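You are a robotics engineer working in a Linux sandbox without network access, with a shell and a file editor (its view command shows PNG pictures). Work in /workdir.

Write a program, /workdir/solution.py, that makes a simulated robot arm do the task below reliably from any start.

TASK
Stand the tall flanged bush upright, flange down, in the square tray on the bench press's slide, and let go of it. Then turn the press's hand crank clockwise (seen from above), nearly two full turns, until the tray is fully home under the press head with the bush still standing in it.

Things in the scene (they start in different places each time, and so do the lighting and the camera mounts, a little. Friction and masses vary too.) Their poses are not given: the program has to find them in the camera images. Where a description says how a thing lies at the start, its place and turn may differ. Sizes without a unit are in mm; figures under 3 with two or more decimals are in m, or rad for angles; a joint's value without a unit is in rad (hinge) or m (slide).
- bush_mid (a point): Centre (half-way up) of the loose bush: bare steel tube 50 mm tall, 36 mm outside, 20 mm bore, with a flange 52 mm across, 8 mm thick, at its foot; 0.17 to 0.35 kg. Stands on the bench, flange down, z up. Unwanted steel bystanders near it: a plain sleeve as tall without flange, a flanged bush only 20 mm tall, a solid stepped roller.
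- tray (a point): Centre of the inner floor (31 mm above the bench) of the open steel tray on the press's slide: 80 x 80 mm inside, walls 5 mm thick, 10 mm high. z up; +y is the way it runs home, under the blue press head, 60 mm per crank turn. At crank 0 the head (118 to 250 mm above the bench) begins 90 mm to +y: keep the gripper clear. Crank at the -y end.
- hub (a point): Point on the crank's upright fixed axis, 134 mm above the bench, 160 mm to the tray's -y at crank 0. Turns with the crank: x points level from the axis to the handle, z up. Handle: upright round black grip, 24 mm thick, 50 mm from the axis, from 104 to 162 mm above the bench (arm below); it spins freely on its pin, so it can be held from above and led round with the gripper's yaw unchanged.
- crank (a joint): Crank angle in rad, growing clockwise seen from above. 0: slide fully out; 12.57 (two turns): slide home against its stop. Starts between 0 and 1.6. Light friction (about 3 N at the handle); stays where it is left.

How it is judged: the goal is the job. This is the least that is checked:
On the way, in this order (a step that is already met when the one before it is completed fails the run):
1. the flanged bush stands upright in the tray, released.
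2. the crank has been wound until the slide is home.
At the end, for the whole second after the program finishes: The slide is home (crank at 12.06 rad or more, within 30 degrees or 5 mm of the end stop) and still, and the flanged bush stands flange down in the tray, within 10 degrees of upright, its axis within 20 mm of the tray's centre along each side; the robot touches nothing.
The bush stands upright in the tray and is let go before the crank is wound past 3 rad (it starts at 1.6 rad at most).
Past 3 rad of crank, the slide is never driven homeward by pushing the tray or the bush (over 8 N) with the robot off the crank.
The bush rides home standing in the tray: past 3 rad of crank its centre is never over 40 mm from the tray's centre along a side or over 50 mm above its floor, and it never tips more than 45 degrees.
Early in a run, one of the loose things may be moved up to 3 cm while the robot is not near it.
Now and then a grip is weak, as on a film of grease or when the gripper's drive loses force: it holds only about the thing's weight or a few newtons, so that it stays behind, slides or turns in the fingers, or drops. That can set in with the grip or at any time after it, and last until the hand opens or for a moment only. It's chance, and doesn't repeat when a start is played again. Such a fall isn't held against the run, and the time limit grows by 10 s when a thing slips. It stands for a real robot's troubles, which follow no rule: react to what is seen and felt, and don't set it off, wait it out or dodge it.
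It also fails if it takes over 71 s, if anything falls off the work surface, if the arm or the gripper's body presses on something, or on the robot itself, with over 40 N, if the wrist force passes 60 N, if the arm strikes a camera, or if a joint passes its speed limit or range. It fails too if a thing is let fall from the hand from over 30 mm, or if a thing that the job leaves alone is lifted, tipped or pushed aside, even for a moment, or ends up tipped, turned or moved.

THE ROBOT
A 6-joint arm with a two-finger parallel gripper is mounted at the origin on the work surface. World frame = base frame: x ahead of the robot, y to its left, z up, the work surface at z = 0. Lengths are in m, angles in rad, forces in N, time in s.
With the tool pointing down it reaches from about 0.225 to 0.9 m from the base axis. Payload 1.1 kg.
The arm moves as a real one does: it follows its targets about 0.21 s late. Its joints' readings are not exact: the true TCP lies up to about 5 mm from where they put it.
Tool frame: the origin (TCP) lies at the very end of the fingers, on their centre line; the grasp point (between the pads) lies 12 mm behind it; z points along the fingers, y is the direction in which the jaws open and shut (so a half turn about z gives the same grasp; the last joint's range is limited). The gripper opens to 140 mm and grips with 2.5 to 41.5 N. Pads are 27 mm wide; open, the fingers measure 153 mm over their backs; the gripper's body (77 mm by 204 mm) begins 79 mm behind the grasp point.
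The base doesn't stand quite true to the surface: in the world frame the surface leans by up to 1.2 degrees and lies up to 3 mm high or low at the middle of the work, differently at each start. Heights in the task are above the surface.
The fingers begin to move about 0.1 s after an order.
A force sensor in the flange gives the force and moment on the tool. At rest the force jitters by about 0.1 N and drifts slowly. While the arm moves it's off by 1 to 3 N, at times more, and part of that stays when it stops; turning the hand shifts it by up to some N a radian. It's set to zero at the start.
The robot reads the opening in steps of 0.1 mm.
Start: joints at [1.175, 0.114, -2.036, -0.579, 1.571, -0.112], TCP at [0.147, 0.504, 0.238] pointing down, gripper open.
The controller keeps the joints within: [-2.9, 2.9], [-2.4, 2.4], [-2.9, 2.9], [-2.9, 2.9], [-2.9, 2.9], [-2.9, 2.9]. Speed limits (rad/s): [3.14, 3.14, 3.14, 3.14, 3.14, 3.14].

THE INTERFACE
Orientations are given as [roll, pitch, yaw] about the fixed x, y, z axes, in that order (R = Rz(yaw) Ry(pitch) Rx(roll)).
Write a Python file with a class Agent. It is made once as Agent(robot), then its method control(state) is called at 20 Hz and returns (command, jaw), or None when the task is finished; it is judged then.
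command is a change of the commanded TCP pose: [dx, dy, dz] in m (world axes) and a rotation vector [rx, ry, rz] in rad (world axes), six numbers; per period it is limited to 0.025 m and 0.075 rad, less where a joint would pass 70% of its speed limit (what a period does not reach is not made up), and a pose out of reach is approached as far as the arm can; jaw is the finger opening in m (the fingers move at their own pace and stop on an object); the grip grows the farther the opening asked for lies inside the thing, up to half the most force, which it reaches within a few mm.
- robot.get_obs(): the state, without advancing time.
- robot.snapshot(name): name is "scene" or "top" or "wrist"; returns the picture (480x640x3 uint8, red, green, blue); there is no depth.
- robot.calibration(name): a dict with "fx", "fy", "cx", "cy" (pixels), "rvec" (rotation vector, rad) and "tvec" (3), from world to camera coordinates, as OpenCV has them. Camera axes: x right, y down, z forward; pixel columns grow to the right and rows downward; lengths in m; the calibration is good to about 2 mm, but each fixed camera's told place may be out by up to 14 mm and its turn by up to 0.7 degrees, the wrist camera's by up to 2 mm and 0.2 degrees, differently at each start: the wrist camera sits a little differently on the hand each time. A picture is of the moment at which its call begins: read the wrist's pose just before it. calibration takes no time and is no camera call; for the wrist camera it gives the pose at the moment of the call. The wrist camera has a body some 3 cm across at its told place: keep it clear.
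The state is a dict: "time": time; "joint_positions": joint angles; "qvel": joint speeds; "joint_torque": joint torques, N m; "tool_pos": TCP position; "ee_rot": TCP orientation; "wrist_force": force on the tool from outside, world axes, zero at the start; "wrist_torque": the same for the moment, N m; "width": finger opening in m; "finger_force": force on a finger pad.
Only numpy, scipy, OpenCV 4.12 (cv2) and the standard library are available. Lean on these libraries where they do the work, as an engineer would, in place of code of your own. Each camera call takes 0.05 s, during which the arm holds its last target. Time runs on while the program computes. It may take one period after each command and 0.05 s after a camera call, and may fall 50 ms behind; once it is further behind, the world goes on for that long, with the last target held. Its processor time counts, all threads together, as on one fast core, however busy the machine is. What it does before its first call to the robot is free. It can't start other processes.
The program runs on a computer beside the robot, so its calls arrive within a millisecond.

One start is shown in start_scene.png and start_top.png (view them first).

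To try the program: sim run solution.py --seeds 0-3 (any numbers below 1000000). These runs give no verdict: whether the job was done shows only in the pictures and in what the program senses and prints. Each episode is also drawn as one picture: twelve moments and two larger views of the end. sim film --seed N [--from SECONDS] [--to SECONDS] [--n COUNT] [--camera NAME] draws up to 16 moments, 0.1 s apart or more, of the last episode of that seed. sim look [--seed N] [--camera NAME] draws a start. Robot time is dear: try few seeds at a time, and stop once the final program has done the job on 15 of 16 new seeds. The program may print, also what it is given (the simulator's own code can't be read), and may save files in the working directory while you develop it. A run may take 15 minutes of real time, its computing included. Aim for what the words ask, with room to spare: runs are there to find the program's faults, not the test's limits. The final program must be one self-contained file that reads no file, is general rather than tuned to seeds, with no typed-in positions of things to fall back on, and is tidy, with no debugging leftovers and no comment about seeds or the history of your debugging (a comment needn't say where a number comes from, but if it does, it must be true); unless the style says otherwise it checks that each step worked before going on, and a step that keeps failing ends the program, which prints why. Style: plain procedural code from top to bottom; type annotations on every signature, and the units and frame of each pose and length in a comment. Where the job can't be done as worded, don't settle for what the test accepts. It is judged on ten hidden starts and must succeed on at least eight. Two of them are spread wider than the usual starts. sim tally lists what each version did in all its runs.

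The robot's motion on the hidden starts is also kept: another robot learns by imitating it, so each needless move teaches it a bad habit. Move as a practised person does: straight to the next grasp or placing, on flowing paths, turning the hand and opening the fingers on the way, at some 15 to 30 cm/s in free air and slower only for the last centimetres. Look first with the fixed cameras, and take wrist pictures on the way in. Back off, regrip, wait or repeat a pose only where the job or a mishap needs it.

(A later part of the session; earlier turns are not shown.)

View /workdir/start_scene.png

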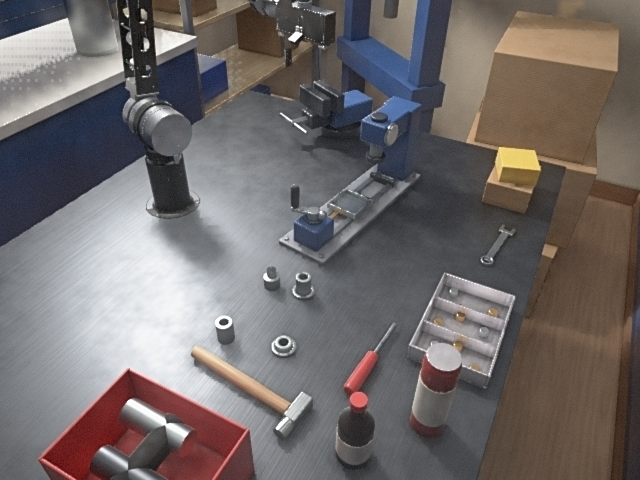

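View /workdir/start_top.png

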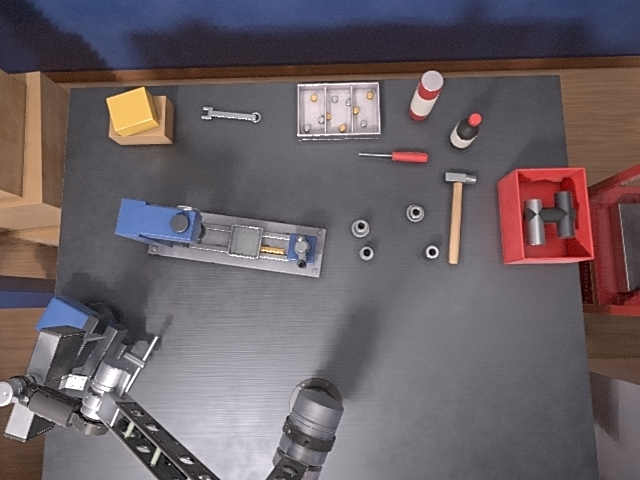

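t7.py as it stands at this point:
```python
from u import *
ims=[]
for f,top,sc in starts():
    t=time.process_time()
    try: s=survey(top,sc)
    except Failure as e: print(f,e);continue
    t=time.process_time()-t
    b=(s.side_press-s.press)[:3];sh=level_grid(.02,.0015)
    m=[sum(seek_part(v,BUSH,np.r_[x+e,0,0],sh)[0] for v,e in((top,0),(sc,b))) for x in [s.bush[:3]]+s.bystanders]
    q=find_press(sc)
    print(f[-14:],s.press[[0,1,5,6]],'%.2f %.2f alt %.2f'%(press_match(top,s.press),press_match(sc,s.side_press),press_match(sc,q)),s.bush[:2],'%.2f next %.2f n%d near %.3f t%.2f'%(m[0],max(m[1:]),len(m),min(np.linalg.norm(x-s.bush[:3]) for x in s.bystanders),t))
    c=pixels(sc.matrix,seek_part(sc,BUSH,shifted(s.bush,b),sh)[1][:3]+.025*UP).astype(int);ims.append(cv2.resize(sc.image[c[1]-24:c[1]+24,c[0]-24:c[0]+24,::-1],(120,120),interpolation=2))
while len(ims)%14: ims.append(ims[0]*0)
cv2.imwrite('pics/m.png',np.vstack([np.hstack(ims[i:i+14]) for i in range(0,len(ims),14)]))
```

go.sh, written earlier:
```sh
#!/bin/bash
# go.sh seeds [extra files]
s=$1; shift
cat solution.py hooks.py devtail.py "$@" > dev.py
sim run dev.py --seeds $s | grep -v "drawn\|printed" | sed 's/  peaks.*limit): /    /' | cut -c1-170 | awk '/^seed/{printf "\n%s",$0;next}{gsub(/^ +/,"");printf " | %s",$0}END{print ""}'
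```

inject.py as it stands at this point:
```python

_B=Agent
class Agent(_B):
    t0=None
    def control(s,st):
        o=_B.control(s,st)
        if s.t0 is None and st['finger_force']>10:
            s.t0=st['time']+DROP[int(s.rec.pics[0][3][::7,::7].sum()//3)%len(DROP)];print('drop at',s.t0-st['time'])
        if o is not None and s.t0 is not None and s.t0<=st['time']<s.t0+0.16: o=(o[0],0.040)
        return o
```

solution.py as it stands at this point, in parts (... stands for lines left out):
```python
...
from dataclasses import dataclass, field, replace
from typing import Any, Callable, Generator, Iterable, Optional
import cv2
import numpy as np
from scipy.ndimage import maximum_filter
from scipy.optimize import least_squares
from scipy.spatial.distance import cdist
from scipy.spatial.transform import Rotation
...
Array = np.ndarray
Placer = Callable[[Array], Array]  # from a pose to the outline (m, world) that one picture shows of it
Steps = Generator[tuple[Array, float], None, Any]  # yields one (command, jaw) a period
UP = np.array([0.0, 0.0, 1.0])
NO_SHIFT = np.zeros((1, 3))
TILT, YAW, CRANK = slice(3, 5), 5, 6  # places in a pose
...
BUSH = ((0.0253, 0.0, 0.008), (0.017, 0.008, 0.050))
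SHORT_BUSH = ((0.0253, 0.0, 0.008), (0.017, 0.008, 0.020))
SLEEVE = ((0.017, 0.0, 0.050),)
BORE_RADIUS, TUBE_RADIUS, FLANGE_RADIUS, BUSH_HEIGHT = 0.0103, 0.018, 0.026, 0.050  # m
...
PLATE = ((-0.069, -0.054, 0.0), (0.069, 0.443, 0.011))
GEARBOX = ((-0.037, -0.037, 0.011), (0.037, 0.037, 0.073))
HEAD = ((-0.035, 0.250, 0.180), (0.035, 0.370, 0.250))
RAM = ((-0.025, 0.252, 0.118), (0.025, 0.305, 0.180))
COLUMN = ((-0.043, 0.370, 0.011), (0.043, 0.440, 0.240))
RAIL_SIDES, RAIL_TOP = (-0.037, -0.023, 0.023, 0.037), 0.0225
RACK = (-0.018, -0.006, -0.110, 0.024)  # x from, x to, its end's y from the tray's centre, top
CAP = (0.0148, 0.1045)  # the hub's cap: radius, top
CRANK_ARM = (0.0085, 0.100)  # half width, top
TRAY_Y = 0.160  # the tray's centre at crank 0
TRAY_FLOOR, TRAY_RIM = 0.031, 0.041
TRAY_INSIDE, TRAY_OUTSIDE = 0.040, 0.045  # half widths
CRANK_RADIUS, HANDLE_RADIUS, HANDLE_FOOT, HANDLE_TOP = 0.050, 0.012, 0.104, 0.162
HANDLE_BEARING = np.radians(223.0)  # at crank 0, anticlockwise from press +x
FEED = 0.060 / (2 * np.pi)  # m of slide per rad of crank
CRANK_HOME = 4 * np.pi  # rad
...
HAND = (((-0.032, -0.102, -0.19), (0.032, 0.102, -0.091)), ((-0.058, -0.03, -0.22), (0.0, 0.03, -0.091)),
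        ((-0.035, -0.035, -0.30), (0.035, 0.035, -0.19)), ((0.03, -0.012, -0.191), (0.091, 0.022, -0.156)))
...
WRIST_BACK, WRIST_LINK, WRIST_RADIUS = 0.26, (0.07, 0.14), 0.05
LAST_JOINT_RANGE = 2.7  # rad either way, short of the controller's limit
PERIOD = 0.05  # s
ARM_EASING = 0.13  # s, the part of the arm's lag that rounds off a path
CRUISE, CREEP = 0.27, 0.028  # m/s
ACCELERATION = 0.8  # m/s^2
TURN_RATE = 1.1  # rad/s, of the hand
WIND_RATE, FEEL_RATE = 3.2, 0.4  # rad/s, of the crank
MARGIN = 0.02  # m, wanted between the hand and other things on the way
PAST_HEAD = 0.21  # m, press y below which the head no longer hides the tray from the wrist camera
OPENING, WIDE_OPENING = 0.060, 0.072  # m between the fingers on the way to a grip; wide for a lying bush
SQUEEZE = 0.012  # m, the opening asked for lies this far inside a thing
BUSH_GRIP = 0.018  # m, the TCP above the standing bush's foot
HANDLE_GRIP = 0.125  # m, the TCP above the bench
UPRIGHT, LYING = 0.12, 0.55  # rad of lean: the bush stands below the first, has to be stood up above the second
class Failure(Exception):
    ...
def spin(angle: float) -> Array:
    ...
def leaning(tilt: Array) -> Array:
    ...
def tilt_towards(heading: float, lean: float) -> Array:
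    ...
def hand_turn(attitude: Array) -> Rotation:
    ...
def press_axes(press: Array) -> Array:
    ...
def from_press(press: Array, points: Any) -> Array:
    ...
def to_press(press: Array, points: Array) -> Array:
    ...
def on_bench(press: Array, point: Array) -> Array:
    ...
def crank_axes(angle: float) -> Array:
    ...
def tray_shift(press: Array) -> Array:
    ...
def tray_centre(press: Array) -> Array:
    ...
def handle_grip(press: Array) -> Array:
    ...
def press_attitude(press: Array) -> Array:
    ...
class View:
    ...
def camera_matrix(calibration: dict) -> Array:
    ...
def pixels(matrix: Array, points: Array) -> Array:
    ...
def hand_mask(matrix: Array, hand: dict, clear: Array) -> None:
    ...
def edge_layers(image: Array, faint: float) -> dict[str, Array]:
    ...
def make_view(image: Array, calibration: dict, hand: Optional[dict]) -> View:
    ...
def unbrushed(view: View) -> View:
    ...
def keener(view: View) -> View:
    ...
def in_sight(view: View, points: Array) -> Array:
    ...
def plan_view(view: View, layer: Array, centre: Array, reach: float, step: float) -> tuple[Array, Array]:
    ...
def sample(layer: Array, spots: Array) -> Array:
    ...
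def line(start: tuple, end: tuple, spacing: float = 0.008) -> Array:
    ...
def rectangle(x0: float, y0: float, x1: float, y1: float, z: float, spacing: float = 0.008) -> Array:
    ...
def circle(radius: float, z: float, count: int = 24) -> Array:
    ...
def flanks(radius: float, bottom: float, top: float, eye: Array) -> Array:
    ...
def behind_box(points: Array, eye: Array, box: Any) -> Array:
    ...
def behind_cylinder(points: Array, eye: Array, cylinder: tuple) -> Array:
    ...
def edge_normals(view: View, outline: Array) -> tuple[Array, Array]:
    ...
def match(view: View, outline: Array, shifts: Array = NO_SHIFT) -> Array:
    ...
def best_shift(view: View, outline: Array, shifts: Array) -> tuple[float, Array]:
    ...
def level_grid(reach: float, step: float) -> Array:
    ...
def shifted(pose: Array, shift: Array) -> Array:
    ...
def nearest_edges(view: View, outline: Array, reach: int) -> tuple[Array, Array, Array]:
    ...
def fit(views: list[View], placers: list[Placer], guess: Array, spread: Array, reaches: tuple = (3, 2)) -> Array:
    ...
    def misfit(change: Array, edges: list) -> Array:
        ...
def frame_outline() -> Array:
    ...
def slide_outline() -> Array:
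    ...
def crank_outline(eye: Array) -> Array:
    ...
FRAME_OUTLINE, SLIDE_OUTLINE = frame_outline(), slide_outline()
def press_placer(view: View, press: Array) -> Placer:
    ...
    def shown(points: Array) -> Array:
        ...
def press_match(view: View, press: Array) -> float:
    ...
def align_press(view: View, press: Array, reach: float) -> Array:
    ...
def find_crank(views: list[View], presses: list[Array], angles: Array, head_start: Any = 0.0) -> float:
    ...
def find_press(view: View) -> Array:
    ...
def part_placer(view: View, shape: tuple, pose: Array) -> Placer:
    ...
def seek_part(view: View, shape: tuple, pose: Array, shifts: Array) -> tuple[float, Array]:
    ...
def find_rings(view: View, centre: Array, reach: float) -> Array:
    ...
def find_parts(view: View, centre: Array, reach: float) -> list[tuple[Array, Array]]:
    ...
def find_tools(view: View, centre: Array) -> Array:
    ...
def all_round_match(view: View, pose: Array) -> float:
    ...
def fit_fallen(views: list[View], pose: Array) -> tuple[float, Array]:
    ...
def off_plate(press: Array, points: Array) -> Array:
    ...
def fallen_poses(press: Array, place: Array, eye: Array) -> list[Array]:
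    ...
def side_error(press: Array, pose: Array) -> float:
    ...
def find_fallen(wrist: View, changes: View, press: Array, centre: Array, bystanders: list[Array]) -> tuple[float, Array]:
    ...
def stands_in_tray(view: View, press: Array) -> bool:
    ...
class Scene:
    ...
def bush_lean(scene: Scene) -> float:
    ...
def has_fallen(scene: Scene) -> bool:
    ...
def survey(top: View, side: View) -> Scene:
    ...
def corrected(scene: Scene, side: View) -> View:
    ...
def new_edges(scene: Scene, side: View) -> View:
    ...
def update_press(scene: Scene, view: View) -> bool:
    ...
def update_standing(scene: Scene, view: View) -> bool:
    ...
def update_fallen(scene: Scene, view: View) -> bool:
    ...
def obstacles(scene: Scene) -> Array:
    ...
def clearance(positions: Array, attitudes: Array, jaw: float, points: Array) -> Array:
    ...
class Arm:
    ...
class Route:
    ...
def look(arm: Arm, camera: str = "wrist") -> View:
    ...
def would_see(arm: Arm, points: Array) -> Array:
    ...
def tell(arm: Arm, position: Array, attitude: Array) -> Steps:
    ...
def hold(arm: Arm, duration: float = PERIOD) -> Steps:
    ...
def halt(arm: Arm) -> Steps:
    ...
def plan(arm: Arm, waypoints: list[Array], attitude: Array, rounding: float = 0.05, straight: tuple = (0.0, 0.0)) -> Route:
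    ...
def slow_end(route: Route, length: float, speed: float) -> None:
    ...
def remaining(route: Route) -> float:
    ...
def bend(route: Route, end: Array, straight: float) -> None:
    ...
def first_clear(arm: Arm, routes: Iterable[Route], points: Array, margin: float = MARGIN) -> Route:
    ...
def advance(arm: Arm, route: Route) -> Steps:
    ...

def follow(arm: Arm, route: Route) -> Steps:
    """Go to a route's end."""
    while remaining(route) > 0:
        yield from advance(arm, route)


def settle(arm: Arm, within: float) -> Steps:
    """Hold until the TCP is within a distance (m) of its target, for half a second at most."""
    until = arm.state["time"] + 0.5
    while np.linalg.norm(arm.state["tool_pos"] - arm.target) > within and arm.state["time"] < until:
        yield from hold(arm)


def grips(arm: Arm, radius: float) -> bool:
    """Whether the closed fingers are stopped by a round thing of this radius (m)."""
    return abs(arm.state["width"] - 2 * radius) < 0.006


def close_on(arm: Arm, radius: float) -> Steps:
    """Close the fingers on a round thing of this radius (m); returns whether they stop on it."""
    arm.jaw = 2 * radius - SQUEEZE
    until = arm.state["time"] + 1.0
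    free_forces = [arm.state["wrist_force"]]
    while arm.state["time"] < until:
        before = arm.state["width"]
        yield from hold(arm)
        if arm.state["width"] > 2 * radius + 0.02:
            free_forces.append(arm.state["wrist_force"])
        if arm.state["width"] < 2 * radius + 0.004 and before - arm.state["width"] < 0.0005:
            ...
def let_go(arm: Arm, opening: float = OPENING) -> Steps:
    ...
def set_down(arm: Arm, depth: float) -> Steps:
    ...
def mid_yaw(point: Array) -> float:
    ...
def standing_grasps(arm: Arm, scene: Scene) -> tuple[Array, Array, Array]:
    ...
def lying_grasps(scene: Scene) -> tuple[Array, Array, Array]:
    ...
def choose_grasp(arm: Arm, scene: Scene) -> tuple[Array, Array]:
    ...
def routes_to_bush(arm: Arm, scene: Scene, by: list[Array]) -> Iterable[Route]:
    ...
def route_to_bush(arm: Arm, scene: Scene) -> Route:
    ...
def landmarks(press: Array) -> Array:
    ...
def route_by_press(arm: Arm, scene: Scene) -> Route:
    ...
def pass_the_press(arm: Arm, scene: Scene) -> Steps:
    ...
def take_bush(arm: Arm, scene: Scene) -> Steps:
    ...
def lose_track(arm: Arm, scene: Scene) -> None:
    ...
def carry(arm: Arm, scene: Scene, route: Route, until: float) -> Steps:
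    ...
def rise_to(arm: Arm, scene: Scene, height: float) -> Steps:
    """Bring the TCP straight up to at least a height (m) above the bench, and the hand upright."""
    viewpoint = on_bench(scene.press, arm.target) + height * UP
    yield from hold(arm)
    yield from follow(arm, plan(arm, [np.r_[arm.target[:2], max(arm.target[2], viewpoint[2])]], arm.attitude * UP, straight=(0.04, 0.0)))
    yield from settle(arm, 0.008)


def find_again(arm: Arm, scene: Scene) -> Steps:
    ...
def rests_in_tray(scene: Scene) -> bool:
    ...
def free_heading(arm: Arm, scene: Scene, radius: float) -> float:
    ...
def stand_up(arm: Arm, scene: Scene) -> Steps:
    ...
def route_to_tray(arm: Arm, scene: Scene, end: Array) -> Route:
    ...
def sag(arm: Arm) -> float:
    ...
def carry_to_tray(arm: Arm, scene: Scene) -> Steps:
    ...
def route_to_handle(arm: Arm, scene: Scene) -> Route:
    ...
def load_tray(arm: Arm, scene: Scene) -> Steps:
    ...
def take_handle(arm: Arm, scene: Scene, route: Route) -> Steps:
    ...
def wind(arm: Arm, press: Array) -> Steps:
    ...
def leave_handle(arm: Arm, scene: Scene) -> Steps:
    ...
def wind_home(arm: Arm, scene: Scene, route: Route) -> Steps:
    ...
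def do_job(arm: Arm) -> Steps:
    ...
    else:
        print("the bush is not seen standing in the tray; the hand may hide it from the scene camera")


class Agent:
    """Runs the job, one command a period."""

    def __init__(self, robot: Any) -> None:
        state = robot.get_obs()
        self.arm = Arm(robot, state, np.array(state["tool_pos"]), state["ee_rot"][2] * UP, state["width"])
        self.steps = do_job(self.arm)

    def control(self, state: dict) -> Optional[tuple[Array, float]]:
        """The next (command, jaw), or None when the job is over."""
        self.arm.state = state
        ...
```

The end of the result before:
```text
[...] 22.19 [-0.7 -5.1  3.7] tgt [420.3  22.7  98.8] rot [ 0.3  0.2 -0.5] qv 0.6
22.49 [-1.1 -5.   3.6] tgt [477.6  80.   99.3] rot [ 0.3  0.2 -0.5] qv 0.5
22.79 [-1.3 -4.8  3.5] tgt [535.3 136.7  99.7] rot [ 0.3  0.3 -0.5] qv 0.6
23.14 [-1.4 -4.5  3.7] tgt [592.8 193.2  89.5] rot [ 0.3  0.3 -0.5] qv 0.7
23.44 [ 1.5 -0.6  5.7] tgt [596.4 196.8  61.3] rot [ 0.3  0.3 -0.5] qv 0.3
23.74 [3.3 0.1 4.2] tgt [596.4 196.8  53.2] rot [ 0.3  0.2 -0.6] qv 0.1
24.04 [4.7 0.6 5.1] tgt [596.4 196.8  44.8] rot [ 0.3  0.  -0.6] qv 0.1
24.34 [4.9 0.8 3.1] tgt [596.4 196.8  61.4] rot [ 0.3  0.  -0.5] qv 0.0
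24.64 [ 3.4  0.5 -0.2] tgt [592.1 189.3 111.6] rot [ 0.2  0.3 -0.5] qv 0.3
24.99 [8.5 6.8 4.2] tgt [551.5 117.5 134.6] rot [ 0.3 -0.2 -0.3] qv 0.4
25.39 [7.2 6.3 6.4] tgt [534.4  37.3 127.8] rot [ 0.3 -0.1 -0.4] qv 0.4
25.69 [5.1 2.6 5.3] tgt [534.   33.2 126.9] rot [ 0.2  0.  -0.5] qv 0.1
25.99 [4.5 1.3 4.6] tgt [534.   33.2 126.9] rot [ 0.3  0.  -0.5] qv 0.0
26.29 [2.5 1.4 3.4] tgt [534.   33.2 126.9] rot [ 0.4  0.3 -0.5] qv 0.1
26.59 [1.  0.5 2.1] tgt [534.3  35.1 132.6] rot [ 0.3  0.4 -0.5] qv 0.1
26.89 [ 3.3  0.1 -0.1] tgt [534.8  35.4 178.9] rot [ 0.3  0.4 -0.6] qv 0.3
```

```bash
cd /workdir && python3 - <<'E'
import sys;sys.argv=['x','d/r_1799224047_302.pkl']
import io,contextlib
with contextlib.redirect_stdout(io.StringIO()): exec(open('drift.py').read())
np.set_printoptions(precision=2,suppress=True,linewidth=200)
for k in range(1,len(t)):
    if 12.1<t[k]<13.3 or 9.9<t[k]<10.7: print('%.2f'%t[k],1e3*r[k],'step',1e3*(L[k][1]-L[k-1][1]),'att',L[k][2]-L[k-1][2],'qv',L[k][0]['qvel'])
E
```

```text
9.94 [4.96 1.17 3.44] step [ -6.91  -1.37 -11.98] att [-0.   -0.02  0.05] qv [ 0.03  0.33 -0.56 -1.18 -0.09 -0.95]
10.04 [4.32 1.2  2.68] step [-2.25 -0.67 -6.69] att [-0.   -0.02  0.05] qv [ 0.03  0.42 -0.46 -1.08 -0.08 -0.8 ]
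10.09 [3.74 1.17 2.29] step [-1.32 -0.66 -6.96] att [-0.   -0.02  0.05] qv [ 0.02  0.51 -0.42 -1.22 -0.07 -0.78]
10.14 [5.03 1.35 4.34] step [-0.38 -0.64 -7.07] att [-0.   -0.02  0.05] qv [ 0.02  0.7  -0.42 -1.43 -0.08 -0.82]
10.19 [5.77 1.45 5.51] step [ 0.51 -0.62 -7.03] att [-0.   -0.02  0.05] qv [ 0.03  0.9  -0.41 -1.59 -0.08 -0.88]
10.24 [5.93 1.5  5.91] step [ 1.3  -0.61 -6.87] att [-0.   -0.02  0.05] qv [ 0.03  1.08 -0.37 -1.73 -0.09 -0.94]
10.29 [5.78 1.52 5.94] step [ 2.32 -0.54 -9.22] att [-0.   -0.02  0.05] qv [ 0.03  1.23 -0.32 -1.83 -0.09 -0.98]
10.39 [4.5  1.47 4.77] step [ 0.63 -0.09 -1.91] att [-0.   -0.02  0.05] qv [ 0.02  1.2  -0.18 -1.52 -0.08 -0.83]
10.44 [3.78 1.33 3.53] step [ 0.68 -0.11 -1.84] att [-0.   -0.02  0.05] qv [ 0.02  1.13 -0.11 -1.49 -0.08 -0.83]
10.49 [3.68 1.3  4.37] step [ 0.78 -0.15 -1.85] att [-0.   -0.01  0.05] qv [ 0.03  1.11 -0.07 -1.46 -0.09 -0.87]
10.54 [3.68 1.23 4.21] step [ 0.89 -0.19 -1.96] att [0. 0. 0.] qv [ 0.04  1.06 -0.05 -1.37 -0.09 -0.91]
10.59 [3.53 1.17 3.72] step [ 0.94 -0.21 -2.01] att [0. 0. 0.] qv [ 0.04  0.97 -0.04 -1.26 -0.09 -0.88]
10.64 [3.1  1.16 3.03] step [ 0.96 -0.21 -2.03] att [0. 0. 0.] qv [ 0.04  0.81 -0.01 -1.01 -0.08 -0.72]
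10.69 [2.45 1.16 2.34] step [ 0.96 -0.21 -2.03] att [0. 0. 0.] qv [ 0.02  0.63 -0.   -0.76 -0.05 -0.54]
12.14 [1.61 0.93 3.08] step [0. 0. 4.] att [0. 0. 0.] qv [-0.  0.  0.  0. -0. -0.]
12.19 [1.61 0.93 2.95] step [0. 0. 6.] att [0. 0. 0.] qv [ 0.   -0.01 -0.    0.01 -0.    0.  ]
12.24 [1.65 0.93 2.07] step [0. 0. 8.] att [0. 0. 0.] qv [-0.   -0.09  0.    0.13  0.    0.  ]
12.29 [1.59 1.04 0.56] step [ 0.01  0.01 10.  ] att [0. 0. 0.] qv [-0.   -0.22 -0.04  0.22  0.   -0.  ]
12.34 [ 1.52  1.03 -0.55] step [ 0.01  0.01 12.  ] att [0. 0. 0.] qv [ 0.   -0.38 -0.08  0.31  0.    0.  ]
12.39 [ 1.51  1.04 -1.48] step [-0.04 -0.05 13.5 ] att [0. 0. 0.] qv [ 0.   -0.56 -0.11  0.47 -0.    0.  ]
12.44 [ 1.56  1.03 -2.54] step [-0.82 -1.18 12.47] att [0. 0. 0.] qv [ 0.   -0.77 -0.13  0.66  0.    0.  ]
12.49 [ 1.74  1.04 -3.61] step [-1.84 -2.64 10.18] att [0. 0. 0.] qv [-0.   -0.99 -0.14  0.86  0.   -0.  ]
12.54 [ 2.18  1.08 -4.28] step [-2.92 -4.21  8.57] att [0. 0. 0.] qv [-0.02 -1.17 -0.15  1.01  0.01 -0.02]
12.59 [ 2.95  1.31 -4.01] step [-3.92 -5.65  6.91] att [0. 0. 0.] qv [-0.05 -1.25 -0.15  1.05  0.02 -0.05]
12.64 [ 3.9   1.75 -2.83] step [-4.94 -7.11  5.27] att [0. 0. 0.] qv [-0.1  -1.23 -0.16  1.    0.05 -0.1 ]
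12.69 [ 4.74  2.3  -1.33] step [-6.47 -9.31  3.9 ] att [ 0.  0. -0.] qv [-0.18 -1.14 -0.18  0.88  0.08 -0.17]
12.74 [5.38 2.86 0.15] step [ -7.61 -10.95   2.02] att [ 0.    0.02 -0.03] qv [-0.26 -1.   -0.21  0.72  0.12 -0.25]
12.79 [5.86 3.43 1.42] step [ -7.7  -11.08   0.35] att [ 0.    0.02 -0.03] qv [-0.38 -0.85 -0.26  0.55  0.17 -0.32]
12.84 [6.14 4.01 2.03] step [ -7.7  -11.09  -0.07] att [ 0.    0.02 -0.03] qv [-0.51 -0.76 -0.28  0.55  0.23 -0.3 ]
12.89 [6.22 4.46 2.16] step [ -7.7  -11.09  -0.07] att [ 0.    0.02 -0.03] qv [-0.64 -0.73 -0.29  0.6   0.28 -0.27]
12.94 [6.29 4.64 2.39] step [ -7.7  -11.09  -0.07] att [ 0.    0.02 -0.03] qv [-0.74 -0.71 -0.28  0.64  0.32 -0.25]
12.99 [6.39 4.6  2.65] step [ -7.7  -11.09  -0.07] att [ 0.    0.02 -0.03] qv [-0.82 -0.7  -0.26  0.71  0.34 -0.24]
13.04 [6.43 4.48 2.71] step [ -7.7  -11.09  -0.07] att [ 0.    0.02 -0.03] qv [-0.88 -0.73 -0.22  0.83  0.34 -0.24]
13.09 [6.59 4.31 2.64] step [ -7.7  -11.09  -0.07] att [ 0.    0.02 -0.03] qv [-0.92 -0.79 -0.17  0.98  0.33 -0.24]
13.14 [7.01 4.17 2.7 ] step [ -7.7  -11.09  -0.07] att [ 0.    0.02 -0.03] qv [-0.95 -0.85 -0.12  1.1   0.32 -0.25]
13.19 [7.62 3.99 3.  ] step [ -7.7  -11.09  -0.07] att [ 0.    0.02 -0.03] qv [-0.97 -0.88 -0.08  1.17  0.3  -0.26]
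13.24 [8.2  3.82 3.37] step [ -7.7  -11.09  -0.07] att [ 0.    0.02 -0.03] qv [-0.99 -0.88 -0.04  1.23  0.27 -0.28]
13.29 [8.58 3.69 3.62] step [ -7.7  -11.09  -0.07] att [ 0.    0.02 -0.03] qv [-1.   -0.88 -0.01  1.27  0.24 -0.29]
```

```bash
cd /workdir && python3 - <<'E'
import pickle,glob,numpy as np
np.set_printoptions(precision=1,suppress=True,linewidth=200)
for f in sorted(glob.glob('d/old/r_179922[34]*')+glob.glob('d/r_*'))[::2]:
    P,L=pickle.load(open(f,'rb'));j=np.array([l[4] for l in L]);ks=np.nonzero((j[1:]<.03)&(j[:-1]>.03))[0]+1
    for k in ks:
        a,b=L[k-1][0],L[k][0];pred=b['tool_pos']+0.09*(b['tool_pos']-a['tool_pos'])/(b['time']-a['time'])
        m=k
        while L[m+1][0]['finger_force']<.2 and m<k+8: m+=1
        print(f[-12:],'%.3f'%j[k],'now',1e3*(b['tool_pos']-L[k][1]),'pred',1e3*(pred-L[k][1]),'at contact',1e3*(L[m][0]['tool_pos']-L[k][1]),m-k,'dF',L[m+3][0]['wrist_force']-L[m][0]['wrist_force'])
E
```

```text
3064_610.pkl 0.024 now [-0.2  0.9 10.9] pred [-0.6  0.6  1.7] at contact [0.7 0.4 3. ] 5 dF [-2.   0.8  7.7]
3064_610.pkl 0.012 now [0.4 4.6 2.4] pred [0.3 1.2 1.4] at contact [0.3 1.4 1.3] 6 dF [-3.2  0.6  4.4]
3067_602.pkl 0.024 now [0.2 1.1 9.8] pred [-0.   0.9  1.5] at contact [0.7 0.7 3.1] 4 dF [-0.8 -0.2  4.6]
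3067_602.pkl 0.012 now [0.1 4.9 1.9] pred [0.3 1.2 0.8] at contact [0.4 1.4 1. ] 6 dF [-6.9  0.8  9.2]
3094_107.pkl 0.024 now [0.1 1.6 9.7] pred [-0.4  1.6  1.2] at contact [0.7 1.  3. ] 4 dF [-1.3  1.2  6.6]
3094_107.pkl 0.012 now [-0.3  5.9  1.6] pred [-0.   1.3  0.4] at contact [0.2 1.6 0.8] 6 dF [-6.8  2.7  5.9]
3094_429.pkl 0.024 now [-0.1  0.9  9.3] pred [-0.5  0.9  1.4] at contact [0.4 0.4 3.1] 4 dF [-1.   0.9  5.4]
3094_429.pkl 0.012 now [-0.6  5.4  1.7] pred [0.1 1.4 1. ] at contact [0.1 1.7 1.3] 5 dF [-13.4  -0.1  13.3]
3224_118.pkl 0.024 now [-0.5  1.   9.9] pred [-0.3  0.6  2.1] at contact [0.4 0.3 2.8] 5 dF [-1.5  1.   7.3]
3224_118.pkl 0.024 now [0.6 1.4 8.8] pred [0.6 1.1 1.6] at contact [0.9 0.9 3. ] 4 dF [-1.3  0.5  4.3]
3224_118.pkl 0.012 now [0.7 4.9 1.9] pred [0.4 1.2 1. ] at contact [0.4 1.4 0.9] 6 dF [-8.3 -0.  12.6]
3237_650.pkl 0.024 now [-0.3  0.8 10. ] pred [-0.3  0.6  1.8] at contact [0.4 0.2 3.3] 4 dF [-1.4  0.9  5.9]
3237_650.pkl 0.024 now [-1.2  2.9  9.8] pred [1.2 1.6 3.9] at contact [1.8 1.5 5.3] 5 dF [-0.7  0.5  2.3]
3237_650.pkl 0.024 now [2.2 0.9 9.1] pred [2.  1.4 3.2] at contact [2.2 0.7 5. ] 4 dF [-0.4  0.8  4.9]
3237_650.pkl 0.012 now [2.5 4.1 4.1] pred [1.9 1.9 3.6] at contact [1.9 2.1 3.8] 5 dF [-0.6  1.6  0.4]
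3298_427.pkl 0.024 now [-0.2  0.6  8.1] pred [-0.1  0.5  1.6] at contact [0.7 0.4 3.2] 4 dF [-1.7  0.6  5.5]
3298_427.pkl 0.012 now [-0.2  5.5  2.5] pred [0.3 1.3 1.4] at contact [0.2 1.4 1.3] 6 dF [-3.7 -1.   5.5]
3305_390.pkl 0.024 now [-0.5  1.  10.3] pred [-0.5  0.8  1.8] at contact [0.2 0.3 3.3] 4 dF [-1.   1.6  6.7]
3305_390.pkl 0.024 now [0.3 1.3 8.1] pred [-0.1  1.1  1. ] at contact [0.8 1.  2.7] 4 dF [-1.4  0.7  5.4]
3305_390.pkl 0.012 now [1.5 5.3 2.1] pred [0.7 1.2 1.5] at contact [0.6 1.4 1.3] 6 dF [-2.9  1.2  4.5]
3305_390.pkl 0.012 now [-0.2  0.6  4.7] pred [0.1 0.6 0.5] at contact [0.6 0.7 1.7] 6 dF [-2.7 -0.6  3.6]
3331_576.pkl 0.024 now [-0.2  0.7  8.5] pred [-0.2  0.5  1.4] at contact [0.9 0.2 2.7] 5 dF [-3.   0.3  5.8]
3331_576.pkl 0.024 now [ 0.2  0.4 10.9] pred [-0.1  0.6  0.8] at contact [0.9 0.9 2.8] 5 dF [-0.9 -0.   4.1]
3331_576.pkl 0.012 now [-1.3  4.8  1.1] pred [-0.2  0.9  0.3] at contact [0.  1.7 0.9] 5 dF [-0.3  2.8  0.8]
3331_576.pkl 0.012 now [-0.1  0.6  6. ] pred [-0.1  0.6 -0.4] at contact [0.6 0.5 1.5] 8 dF [ 0.5 -0.2 -0.1]
3331_576.pkl 0.012 now [0.1 1.1 6. ] pred [0.  0.9 0.2] at contact [0.6 0.7 1.5] 8 dF [-0.3 -0.1 -0.1]
3331_576.pkl 0.012 now [-0.2  0.5  5.5] pred [-0.1  0.6 -0.1] at contact [0.5 0.7 1.5] 8 dF [ 0.1 -0.5  0.1]
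3331_576.pkl 0.012 now [-0.1  0.4  5.1] pred [0.2 0.5 0.4] at contact [0.6 0.7 1.9] 6 dF [-1.1 -0.   1.9]
3347_462.pkl 0.024 now [-1.  1. 10.] pred [-0.6  0.7  2. ] at contact [-0.3  0.5  3. ] 4 dF [-0.9  1.   3.9]
3347_462.pkl 0.024 now [1.1 1.7 7.8] pred [0.9 1.5 1.3] at contact [1.  0.9 2.1] 6 dF [-0.1  0.   3.4]
3347_462.pkl 0.024 now [0.8 0.3 8.7] pred [0.5 1.1 0.5] at contact [0.7 0.2 2.1] 4 dF [-0.7  1.3  4.4]
3347_462.pkl 0.012 now [1.  5.8 2.3] pred [0.6 1.3 1.2] at contact [0.4 1.4 1. ] 6 dF [-4.8 -0.1  6.8]
4036_518.pkl 0.024 now [-0.1  0.8  8.8] pred [-0.3  0.7  1.4] at contact [0.6 0.4 2.9] 4 dF [-1.7  1.   8. ]
4036_518.pkl 0.024 now [0.4 0.2 6.9] pred [0.4 0.2 3. ] at contact [0.3 0.1 1.7] 4 dF [-0.5 -0.5  1.9]
4036_518.pkl 0.012 now [1.7 5.  2.1] pred [0.7 1.2 1.5] at contact [0.6 1.4 1.2] 6 dF [-4.2  1.   6.2]
4036_518.pkl 0.012 now [-0.   0.7  4.6] pred [0.2 0.7 0.3] at contact [0.6 0.7 1.7] 6 dF [-0.4  0.1  2.1]
4047_302.pkl 0.024 now [-0.4  0.6  7.8] pred [-0.1  0.4  1.5] at contact [0.4 0.1 3. ] 4 dF [-1.5  0.9  5.2]
4047_302.pkl 0.024 now [-1.3  1.6  9.2] pred [0.3 1.2 5.6] at contact [1.2 1.  3.5] 5 dF [-0.7 -0.1  1.3]
4047_302.pkl 0.024 now [ 4.1 -0.   8. ] pred [4.  0.1 3.4] at contact [ 4.3 -0.2  5. ] 5 dF [-0.8  1.1  6.5]
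4047_302.pkl 0.012 now [4.6 1.6 4.6] pred [4.4 1.1 4.3] at contact [4.3 1.  4.1] 5 dF [-27.3   2.7  25.9]
4047_302.pkl 0.012 now [4.6 0.7 5.2] pred [4.6 0.7 4.8] at contact [4.4 0.7 4.4] 5 dF [-22.6   1.4  21.3]
```

```bash
cd /workdir && python3 - <<'E'
s=open('solution.py').read()
def rep(a,b):
    global s
    assert s.count(a)==1,(s.count(a),a)
    s=s.replace(a,b)
a=s.index('def settle(');b=s.index('def grips(')
s=s[:a]+'''def settle(arm: Arm, within: float) -> Steps:
    """Hold until the TCP is within a distance (m) of its target, for half a second at most, and make up
    for any steps that the controller has cut short."""
    yield from hold(arm, 0.1)
    for _ in range(8):
        before = arm.state
        yield from hold(arm)
        if np.linalg.norm(arm.state["tool_pos"] - arm.target) < within:
            break
    velocity = (arm.state["tool_pos"] - before["tool_pos"]) / (arm.state["time"] - before["time"])  # m/s, world
    goal, rest = arm.target, arm.state["tool_pos"] + 0.09 * velocity  # m, world: the TCP should stop at one, will at the other
    if np.linalg.norm((rest - goal)[:2]) > 0.0027:
        arm.target = rest
        yield from tell(arm, goal, arm.attitude)
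        yield from hold(arm, 0.1)


'''+s[b:]
rep('''return abs(arm.state["width"] - 2 * radius) < 0.006''','''return abs(arm.state["width"] - 2 * radius) < 0.004''')
open('solution.py','w').write(s)
E
cat >> hooks.py <<'E'
_tell=tell
def tell(arm,position,attitude):
    import sys
    if sys._getframe(1).f_code.co_name=='settle': print('rebase',(1e3*(arm.target-position)).round(1))
    yield from _tell(arm,position,attitude)
E
sed -i "s/^_wrap('update_fallen'.*/_wrap('update_fallen',lambda r,a:'' if r else r)/" hooks.py
sed -i 's/s.t0+0.16: o=(o\[0\],0.040)/s.t0+0.11: o=(o[0],0.041)/' inject.py
mv d/r_* d/old/; ./go.sh 57-61 inject.py inject2.py d1.py | sed 's/| update_fallen *|/|/g; s/| update_fallen *|/|/g'
```

```text

seed 57: ran (36.33 s, 0.93 s of it while the program computed) | {'wrist_N': 16.13, 'joint_speed': 0.56} | drop at 1.5 | sag 4.0 | the bush is not in the hand | find_fallen (0.62, array([-0.17 ,  0.008,  0.024]), array([-0.44, -1.74])) | update_fallen  | the bush has fallen over: standing it up | free_heading -1.05 | rebase [ 3.7 -0.1  5.5] | sag 2.0 | sag 2.0 | stands_in_tray (0.55, [3.0, 1.0]) | handle fault 0.6 0.05 0.4 | the crank is only at 2.41 rad: taking the handle again | the slide is home, with the crank at 12.53 rad | stands_in_tray (0.4, [3.0, 1.0]) | the bush is seen standing in the tray | /workdir/d/r_1799224254_302.pkl
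seed 58: ran (22.57 s, 2.52 s of it while the program computed) | {'wrist_N': 22.96, 'joint_speed': 0.23} | drop at 2.1000000000000005 | sag 5.0 | sag 3.0 | the bush is not in the hand | find_fallen (0.95, array([0.   , 0.172, 0.029]), array([0.02, 0.01])) | handle fault 1.5 0.028 0.5 | the crank is only at 5.89 rad: taking the handle again | the slide is home, with the crank at 12.54 rad | stands_in_tray (0.39, [-1.0, 14.0]) | the bush is seen standing in the tray | /workdir/d/r_1799224234_329.pkl
seed 59: ran (26.38 s, 2.53 s of it while the program computed) | {'wrist_N': 14.61, 'joint_speed': 0.26} | drop at 1.8999999999999995 | sag 1.0 | sag 1.0 | the bush is not in the hand | find_fallen (0.89, array([-0.02 ,  0.156,  0.046]), array([0.04, 0.22])) | update_fallen  | sag 6.0 | sag 6.0 | stands_in_tray (0.57, [2.0, 0.0]) | handle fault 0.6 0.05 0.4 | the crank is only at 2.16 rad: taking the handle again | the slide is home, with the crank at 12.55 rad | stands_in_tray (0.29, [3.0, 12.0]) | the bush is seen standing in the tray | /workdir/d/r_1799224252_240.pkl
seed 60: ran (27.09 s, 2.54 s of it while the program computed) | {'wrist_N': 24.92, 'joint_speed': 0.27} | drop at 1.9000000000000004 | sag 0.0 | sag 3.0 | the bush is not in the hand | find_fallen (0.88, array([-0.002,  0.181,  0.024]), array([-0.,  0.])) | update_fallen  | sag 0.0 | sag 0.0 | stands_in_tray (0.62, [0.0, -3.0]) | handle fault 1.5 0.028 0.5 | the crank is only at 5.77 rad: taking the handle again | the slide is home, with the crank at 12.54 rad | stands_in_tray (0.16, [-7.0, -6.0]) | the bush is not seen standing in the tray; the hand may hide it from the scene camera | /workdir/d/r_1799224253_438.pkl
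seed 61: ran (22.89 s, 2.64 s of it while the program computed) | {'wrist_N': 23.06, 'joint_speed': 0.24} | drop at 2.3 | sag 4.0 | sag 4.0 | the bush is not in the hand | find_fallen (0.81, array([0.001, 0.162, 0.032]), array([ 0.01, -0.  ])) | handle fault 2.2 0.026 0.3 | the crank is only at 6.69 rad: taking the handle again | the slide is home, with the crank at 12.55 rad | stands_in_tray (0.31, [-6.0, 11.0]) | the bush is seen standing in the tray | /workdir/d/r_1799224268_930.pkl | 5 run
```

```bash
cd /workdir && cat ends.py; python3 ends.py 5
```

View /workdir/pics/m.png

```text
from u import *
ims=[]
for f in sorted(glob.glob('d/r_*'))[-int(sys.argv[1]):]:
    P,L=pickle.load(open(f,'rb'));V=views(P[:2]+[P[-2]]);s=survey(V[0],V[1]);p=s.side_press.copy();p[6]=CRANK_HOME;v=V[2]
    pose=np.r_[tray_centre(p),0,0];ch=replace(v,grain=v.grain*np.clip(2*np.linalg.norm(v.grain-V[1].grain,axis=2,keepdims=True)-.4,0,1))
    print(f,[round(seek_part(x,BUSH,pose,level_grid(.02,.001))[0],2) for x in (v,unbrushed(v),replace(v,**edge_layers(v.image,4.)),V[1],replace(V[1],**edge_layers(V[1].image,4.)))])
    c=pixels(v.matrix,pose[:3]).astype(int);im=cv2.resize(v.image[max(c[1]-50,0):c[1]+30,c[0]-40:c[0]+40,::-1],(400,400),interpolation=2)
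    ims.append(im)
while len(ims)%4: ims.append(ims[0]*0)
cv2.imwrite('pics/m.png',np.vstack([np.hstack(ims[i:i+4]) for i in range(0,len(ims),4)]))
d/r_1799224234_329.pkl [0.3, 0.2, 0.41, 0.09, 0.12]
d/r_1799224252_240.pkl [0.27, 0.23, 0.35, 0.16, 0.22]
d/r_1799224253_438.pkl [0.12, 0.13, 0.2, 0.08, 0.11]
d/r_1799224254_302.pkl [0.35, 0.13, 0.41, 0.09, 0.11]
d/r_1799224268_930.pkl [0.28, 0.17, 0.31, 0.05, 0.08]
```

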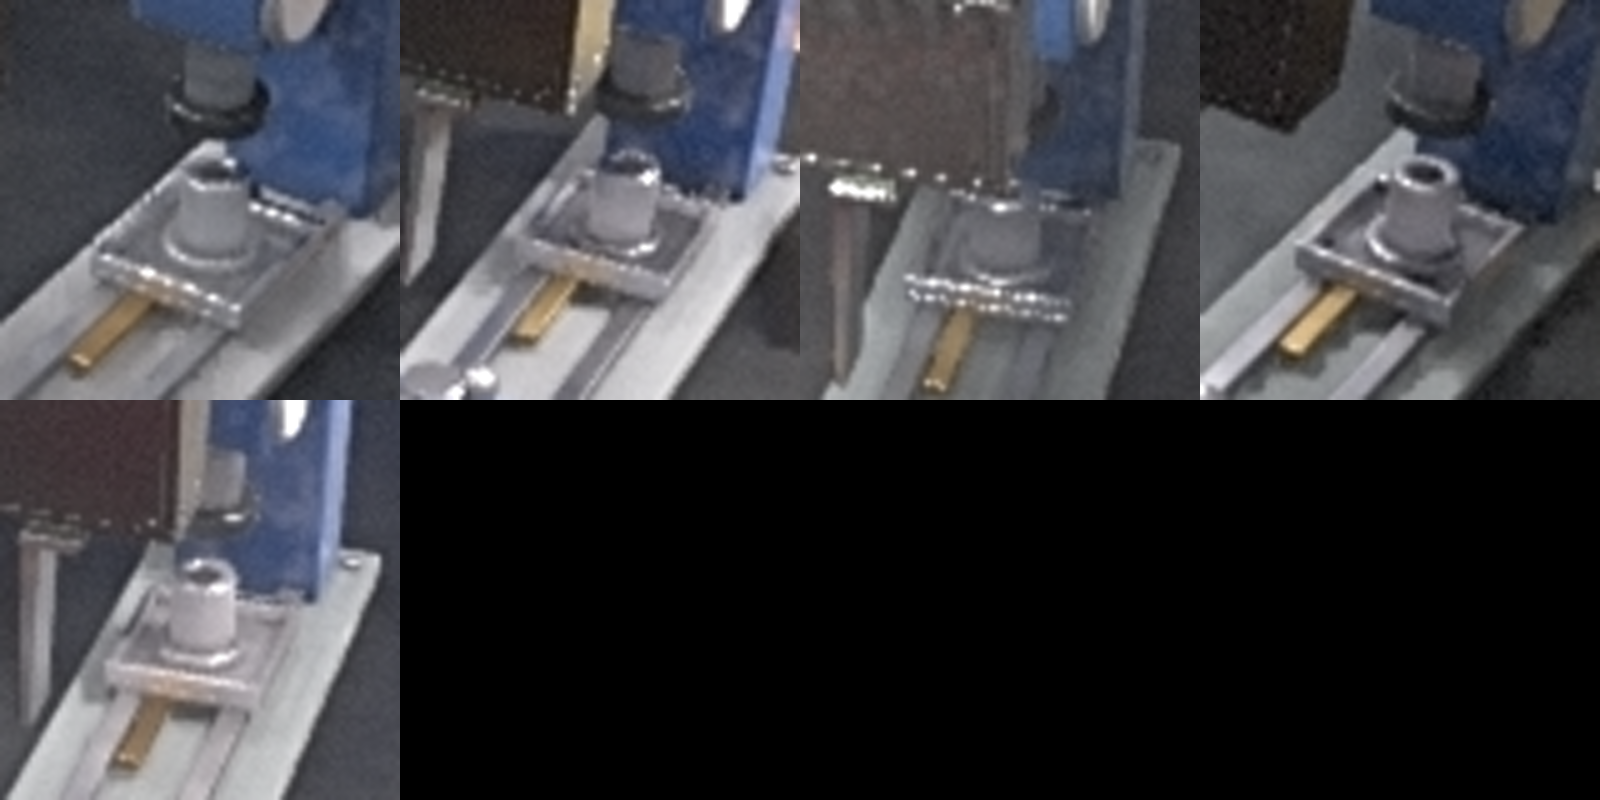

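```bash
cd /workdir && python3 - <<'E'
import ast,re,collections
src=open('solution.py').read();t=ast.parse(src)
names=collections.Counter(n.id for n in ast.walk(t) if isinstance(n,ast.Name) and isinstance(n.ctx,ast.Load))
attrs={n.attr for n in ast.walk(t) if isinstance(n,ast.Attribute)}
for n in t.body:
    if isinstance(n,(ast.FunctionDef,ast.ClassDef)) and not names[n.name]: print('unused',n.name)
    if isinstance(n,ast.Assign):
        for x in ast.walk(n):
            if isinstance(x,ast.Name) and isinstance(x.ctx,ast.Store) and not names[x.id]: print('unused',x.id)
    if isinstance(n,(ast.Import,ast.ImportFrom)):
        for a in n.names:
            if not names[a.asname or a.name]: print('unused',a.name)
for f in ast.walk(t):
    if isinstance(f,ast.FunctionDef):
        if f.returns is None or any(a.annotation is None and a.arg!='self' for a in f.args.args): print('annot',f.name)
        used={n.id for n in ast.walk(f) if isinstance(n,ast.Name) and isinstance(n.ctx,ast.Load)}
        for a in f.args.args:
            if a.arg not in used: print('arg',f.name,a.arg)
        for n in ast.walk(f):
            if isinstance(n,ast.Name) and isinstance(n.ctx,ast.Store) and n.id not in used and n.id!='_': print('local',f.name,n.id)
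        if not ast.get_docstring(f): print('doc',f.name)
for i,l in enumerate(src.split('\n'),1):
    if len(l)>124: print(i,len(l),l)
print(re.findall(r'.*(?:seed|debug|TODO|open\().*',src))
E
```

```text
unused Agent
doc __init__
107 129     return Rotation.from_rotvec(attitude * [1, 1, 0]) * Rotation.from_rotvec(attitude * UP) * Rotation.from_rotvec([np.pi, 0, 0])
411 126     return lambda pose: from_press(pose, np.concatenate([frame, slide + tray_shift(pose), crank @ crank_axes(pose[CRANK]).T]))
456 125     outline = np.concatenate([FRAME_OUTLINE[FRAME_OUTLINE[:, 0, 1] < 0.25][::2], SLIDE_OUTLINE[::4] + [0, TRAY_Y + FEED, 0]])
655 128     merits = [sum(seek_part(view, BUSH, np.r_[feet[0] + error, 0, 0], shifts)[0] for view, error in ((top, 0), (side, between)))
667 126     return replace(side, matrix=side.matrix @ np.block([[turn, shift[:, None]], [0, 0, 0, 1]]), eye=(side.eye - shift) @ turn)
735 126     edges = [rectangle(*low[:2], *high[:2], z, 0.02) for low, high in (GEARBOX, HEAD, RAM, COLUMN) for z in (low[2], high[2])]
741 133     return np.concatenate([from_press(press, np.concatenate(edges)[:, 0]), scene.tools, *(foot + part for foot in scene.bystanders)])
753 127     outside = [np.maximum(np.abs(local - (low + high) / 2) - (high - low) / 2, 0) for low, high in np.array(boxes, np.float32)]
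908 127     goal, rest = arm.target, arm.state["tool_pos"] + 0.09 * velocity  # m, world: the TCP should stop at one, will at the other
962 129     return float(np.arctan2(point[1], point[0]) - 0.06 / np.hypot(point[0], point[1]))  # the wrist is 0.06 m off the arm's plane
1113 137     yield from follow(arm, plan(arm, [np.r_[arm.target[:2], max(arm.target[2], viewpoint[2])]], arm.attitude * UP, straight=(0.04, 0.0)))
1153 131     blocked = [np.any(np.all(np.abs(known @ spin(heading)[:2, :2] - [radius + 0.12, 0]) < [0.2, 0.13], 1)) for heading in headings]
1197 133         routes += sorted((plan(arm, [rise, *by, over, end], press_attitude(press), 0.07, (0.04, 0.1)) for by in ways), key=remaining)
[]
```

```bash
cd /workdir && python3 - <<'E'
s=open('solution.py').read()
def rep(a,b):
    global s
    assert s.count(a)==1,(s.count(a),a)
    s=s.replace(a,b)
rep('''    return Rotation.from_rotvec(attitude * [1, 1, 0]) * Rotation.from_rotvec(attitude * UP) * Rotation.from_rotvec([np.pi, 0, 0])
''','''    down = Rotation.from_rotvec([np.pi, 0, 0])
    return Rotation.from_rotvec(attitude * [1, 1, 0]) * Rotation.from_rotvec(attitude * UP) * down
''')
rep('''    return lambda pose: from_press(pose, np.concatenate([frame, slide + tray_shift(pose), crank @ crank_axes(pose[CRANK]).T]))
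''','''    return lambda pose: from_press(pose, np.r_[frame, slide + tray_shift(pose), crank @ crank_axes(pose[CRANK]).T])
''')
rep('''outline = np.concatenate([FRAME_OUTLINE[FRAME_OUTLINE[:, 0, 1] < 0.25][::2], SLIDE_OUTLINE[::4] + [0, TRAY_Y + FEED, 0]])''',
'''outline = np.r_[FRAME_OUTLINE[FRAME_OUTLINE[:, 0, 1] < 0.25][::2], SLIDE_OUTLINE[::4] + [0, TRAY_Y + FEED, 0]]''')
rep('''    merits = [sum(seek_part(view, BUSH, np.r_[feet[0] + error, 0, 0], shifts)[0] for view, error in ((top, 0), (side, between)))
              for _, feet in parts]
''','''    merits = [seek_part(top, BUSH, np.r_[feet[0], 0, 0], shifts)[0]
              + seek_part(side, BUSH, np.r_[feet[0] + between, 0, 0], shifts)[0] for _, feet in parts]
''')
rep('''    return replace(side, matrix=side.matrix @ np.block([[turn, shift[:, None]], [0, 0, 0, 1]]), eye=(side.eye - shift) @ turn)
''','''    matrix = side.matrix @ np.block([[turn, shift[:, None]], [0, 0, 0, 1]])
    return replace(side, matrix=matrix, eye=(side.eye - shift) @ turn)
''')
rep('''    edges = [rectangle(*low[:2], *high[:2], z, 0.02) for low, high in (GEARBOX, HEAD, RAM, COLUMN) for z in (low[2], high[2])]
''','''    edges = [rectangle(*low[:2], *high[:2], z, 0.02)
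             for low, high in (GEARBOX, HEAD, RAM, COLUMN) for z in (low[2], high[2])]
''')
rep('''    return np.concatenate([from_press(press, np.concatenate(edges)[:, 0]), scene.tools, *(foot + part for foot in scene.bystanders)])
''','''    parts = [foot + part for foot in scene.bystanders]
    return np.concatenate([from_press(press, np.concatenate(edges)[:, 0]), scene.tools, *parts])
''')
rep('''    outside = [np.maximum(np.abs(local - (low + high) / 2) - (high - low) / 2, 0) for low, high in np.array(boxes, np.float32)]
''','''    outside = [np.maximum(np.abs(local - (low + high) / 2) - (high - low) / 2, 0)
               for low, high in np.array(boxes, np.float32)]
''')
rep('''    goal, rest = arm.target, arm.state["tool_pos"] + 0.09 * velocity  # m, world: the TCP should stop at one, will at the other
''','''    goal = arm.target  # m, world: where the TCP should stop
    rest = arm.state["tool_pos"] + 0.09 * velocity  # m, world: where it is going to
''')
rep('''    return float(np.arctan2(point[1], point[0]) - 0.06 / np.hypot(point[0], point[1]))  # the wrist is 0.06 m off the arm's plane
''','''    offset = 0.06  # m, the wrist beside the arm's plane
    return float(np.arctan2(point[1], point[0]) - offset / np.hypot(point[0], point[1]))
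''')
rep('''    viewpoint = on_bench(scene.press, arm.target) + height * UP
    yield from hold(arm)
    yield from follow(arm, plan(arm, [np.r_[arm.target[:2], max(arm.target[2], viewpoint[2])]], arm.attitude * UP, straight=(0.04, 0.0)))
''','''    viewpoint = np.r_[arm.target[:2], max(arm.target[2], on_bench(scene.press, arm.target)[2] + height)]  # m, world
    yield from hold(arm)
    yield from follow(arm, plan(arm, [viewpoint], arm.attitude * UP, straight=(0.04, 0.0)))
''')
rep('''    blocked = [np.any(np.all(np.abs(known @ spin(heading)[:2, :2] - [radius + 0.12, 0]) < [0.2, 0.13], 1)) for heading in headings]
''','''    blocked = [np.any(np.all(np.abs(known @ spin(heading)[:2, :2] - [radius + 0.12, 0]) < [0.2, 0.13], 1))
               for heading in headings]
''')
rep('''        routes += sorted((plan(arm, [rise, *by, over, end], press_attitude(press), 0.07, (0.04, 0.1)) for by in ways), key=remaining)
''','''        planned = [plan(arm, [rise, *by, over, end], press_attitude(press), 0.07, (0.04, 0.1)) for by in ways]
        routes += sorted(planned, key=remaining)
''')
rep('''    def __init__(self, robot: Any) -> None:
''','''    def __init__(self, robot: Any) -> None:
        """Start from the robot's present pose, which points down."""
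''')
open('solution.py','w').write(s)
E
sed -n '/^def leave_handle/,$p' solution.py; sed -n '/^def find_again/,/^def rests/p;/^def take_bush/,/^def rise_to/p' solution.py; python3 t7.py | tail -8
```

```text
def leave_handle(arm: Arm, scene: Scene) -> Steps:
    """Let go, rise above the handle and read the crank's angle from a wrist picture and the scene camera's,
    which shows the slide as well; returns the latter, corrected."""
    empty = arm.state["width"] < 2 * HANDLE_RADIUS - 0.006  # then the fingers open only once clear of the handle
    if not empty:
        yield from let_go(arm)
    above = on_bench(scene.press, arm.target) + (HANDLE_TOP + 0.028) * UP
    yield from follow(arm, plan(arm, [above], arm.attitude))
    yield from settle(arm, 0.012)
    if empty:
        yield from let_go(arm)
        yield from hold(arm, 0.2)
    wrist, side = look(arm), corrected(scene, look(arm, "scene"))
    angles = np.linspace(0, CRANK_HOME, 200)
    likely = np.abs(angles - scene.press[CRANK] + 0.7) < 1.3  # a lost handle lies behind the hand
    scene.press[CRANK] = find_crank([keener(wrist), keener(side)], [scene.press] * 2, angles, 0.5 * likely)
    scene.press_views = [wrist]
    if not update_press(scene, wrist):
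        raise Failure("the wrist camera does not show the crank")
    return side


def wind_home(arm: Arm, scene: Scene, route: Route) -> Steps:
    """Take the handle by a route and wind the slide home; if it is seen to be short, take it again.
    Returns the scene camera's picture of the end."""
    for _ in range(5):
        if (yield from take_handle(arm, scene, route)):
            yield from wind(arm, scene.press)
        side = yield from leave_handle(arm, scene)
        if scene.press[CRANK] > CRANK_HOME - 0.15:
            return side
        print(f"the crank is only at {scene.press[CRANK]:.2f} rad: taking the handle again")
        end = handle_grip(scene.press)
        route = plan(arm, [np.r_[end[:2], arm.target[2]], end], arm.attitude, 0.015)
    raise Failure("the slide could not be wound home")


# ---------------------------------------------------------------- the job

def do_job(arm: Arm) -> Steps:
    """The whole job."""
    scene = survey(look(arm, "top"), look(arm, "scene"))
    yield from pass_the_press(arm, scene)
    route = yield from load_tray(arm, scene)
    side = yield from wind_home(arm, scene, route)
    print(f"the slide is home, with the crank at {scene.press[CRANK]:.2f} rad")
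    if stands_in_tray(side, scene.press):
        print("the bush is seen standing in the tray")
    else:
        print("the bush is not seen standing in the tray; the hand may hide it from the scene camera")


class Agent:
    """Runs the job, one command a period."""

    def __init__(self, robot: Any) -> None:
        """Start from the robot's present pose, which points down."""
        state = robot.get_obs()
        self.arm = Arm(robot, state, np.array(state["tool_pos"]), state["ee_rot"][2] * UP, state["width"])
        self.steps = do_job(self.arm)

    def control(self, state: dict) -> Optional[tuple[Array, float]]:
        """The next (command, jaw), or None when the job is over."""
        self.arm.state = state
        try:
            return next(self.steps, None)
        except Failure as failure:
            print(f"giving up: {failure}")
            return None
def take_bush(arm: Arm, scene: Scene) -> Steps:
    """Go down on the bush, steered by wrist pictures, and grip it; returns whether it is held."""
    update = update_fallen if has_fallen(scene) else update_standing
    arm.jaw = WIDE_OPENING if bush_lean(scene) > LYING else OPENING
    route = route_to_bush(arm, scene)
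    seen, next_look, give_up = False, 0.0, np.inf
    forces = [arm.state["wrist_force"]]
    while remaining(route) > 0:
        middle = scene.bush[:3] + leaning(scene.bush[TILT]) @ UP * BUSH_HEIGHT / 2
        if 0.06 < remaining(route) < 0.3 and arm.state["time"] >= next_look and would_see(arm, middle):
            next_look = arm.state["time"] + 0.3
            if update(scene, look(arm)):
                seen = True
                end, attitude = choose_grasp(arm, scene)
                turned = np.linalg.norm(attitude - route.attitudes[-1]) > 0.2
                if np.linalg.norm(end - route.points[-1]) > 0.012 or turned or remaining(route) > 0.17:
                    route = route_to_bush(arm, scene)
                else:
                    bend(route, end, 0.05)
        forces.append(arm.state["wrist_force"])
        if arm.state["time"] > give_up and not seen or np.linalg.norm(forces[-1] - np.median(forces[-12:], 0)) > 12:
            yield from halt(arm)
            return False
        if seen or remaining(route) > 0.11:
            yield from advance(arm, route)
        else:
            give_up = min(give_up, arm.state["time"] + 1.2)
            yield from hold(arm)
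    yield from settle(arm, 0.011)
    return (yield from close_on(arm, TUBE_RADIUS))


# ---------------------------------------------------------------- when the bush gets away

def lose_track(arm: Arm, scene: Scene) -> None:
    """Note that the bush is somewhere under the hand."""
    scene.bush, scene.bush_views = np.r_[on_bench(scene.press, arm.state["tool_pos"]), 0, 0], []


def carry(arm: Arm, scene: Scene, route: Route, until: float) -> Steps:
    """Follow a route with the bush until a distance (m) before its end; returns False if the bush is lost."""
    while remaining(route) > until:
        if not grips(arm, TUBE_RADIUS):
            lose_track(arm, scene)
            if arm.target[2] < arm.state["tool_pos"][2]:  # or the fingers would come down on it
                yield from halt(arm)
            return False
        yield from advance(arm, route)
    return True


def rise_to(arm: Arm, scene: Scene, height: float) -> Steps:
def find_again(arm: Arm, scene: Scene) -> Steps:
    """Open, rise and look for the bush round the place where it was last known: first for one that
    stands on the bench, then from higher up for one that lies or rests anyhow."""
    centre = on_bench(scene.press, scene.bush[:3])
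    yield from let_go(arm)
    for height in (0.13, 0.21, 0.29):  # m
        yield from rise_to(arm, scene, height)
        view = look(arm)
        scene.bush, scene.bush_views = np.r_[centre, 0, 0], []
        if update_standing(scene, view) and off_plate(scene.press, scene.bush[:3]) > 0.02:
            return
        if height > 0.2:
            wrist, changes = unbrushed(view), new_edges(scene, look(arm, "scene"))
            score, scene.bush = find_fallen(wrist, changes, scene.press, centre, scene.bystanders)
            scene.bush_views = [wrist] if side_error(scene.press, scene.bush) else [changes, wrist]
            needed = 0.46 if bush_lean(scene) > LYING else 0.7  # an upright bush has the plainer edges
            if score > needed and update_fallen(scene, look(arm)):
                return
    raise Failure("the bush is not to be found")


def rests_in_tray(scene: Scene) -> bool:
9222301_37.pkl [ 0.484 -0.107 -0.056  0.5  ] 0.63 0.45 alt 0.36 [ 0.595 -0.267] 1.32 next 0.93 n4 near 0.082 t0.15
222301_811.pkl [ 0.542 -0.047 -0.085  1.2  ] 0.60 0.48 alt 0.41 [ 0.541 -0.196] 1.34 next 1.19 n4 near 0.086 t0.17
222302_749.pkl [ 0.539 -0.036  0.099  0.6  ] 0.56 0.45 alt 0.40 [ 0.359 -0.265] 1.43 next 0.99 n4 near 0.142 t0.15
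224234_329.pkl [ 0.487 -0.062 -0.138  0.7  ] 0.56 0.48 alt 0.42 [ 0.551 -0.27 ] 1.48 next 1.01 n4 near 0.076 t0.15
224252_240.pkl [ 0.614  0.134 -0.062  1.   ] 0.51 0.37 alt 0.36 [ 0.462 -0.069] 0.99 next 0.85 n4 near 0.165 t0.16
224253_438.pkl [ 0.489 -0.103  0.245  0.7  ] 0.64 0.47 alt 0.46 [ 0.452 -0.297] 1.30 next 1.01 n4 near 0.106 t0.15
224254_302.pkl [ 0.59   0.031 -0.083  1.   ] 0.52 0.46 alt 0.46 [ 0.497 -0.265] 1.34 next 1.08 n4 near 0.089 t0.15
224268_930.pkl [0.509 0.027 0.094 0.1  ] 0.60 0.47 alt 0.36 [ 0.548 -0.208] 1.41 next 1.06 n4 near 0.097 t0.15
```

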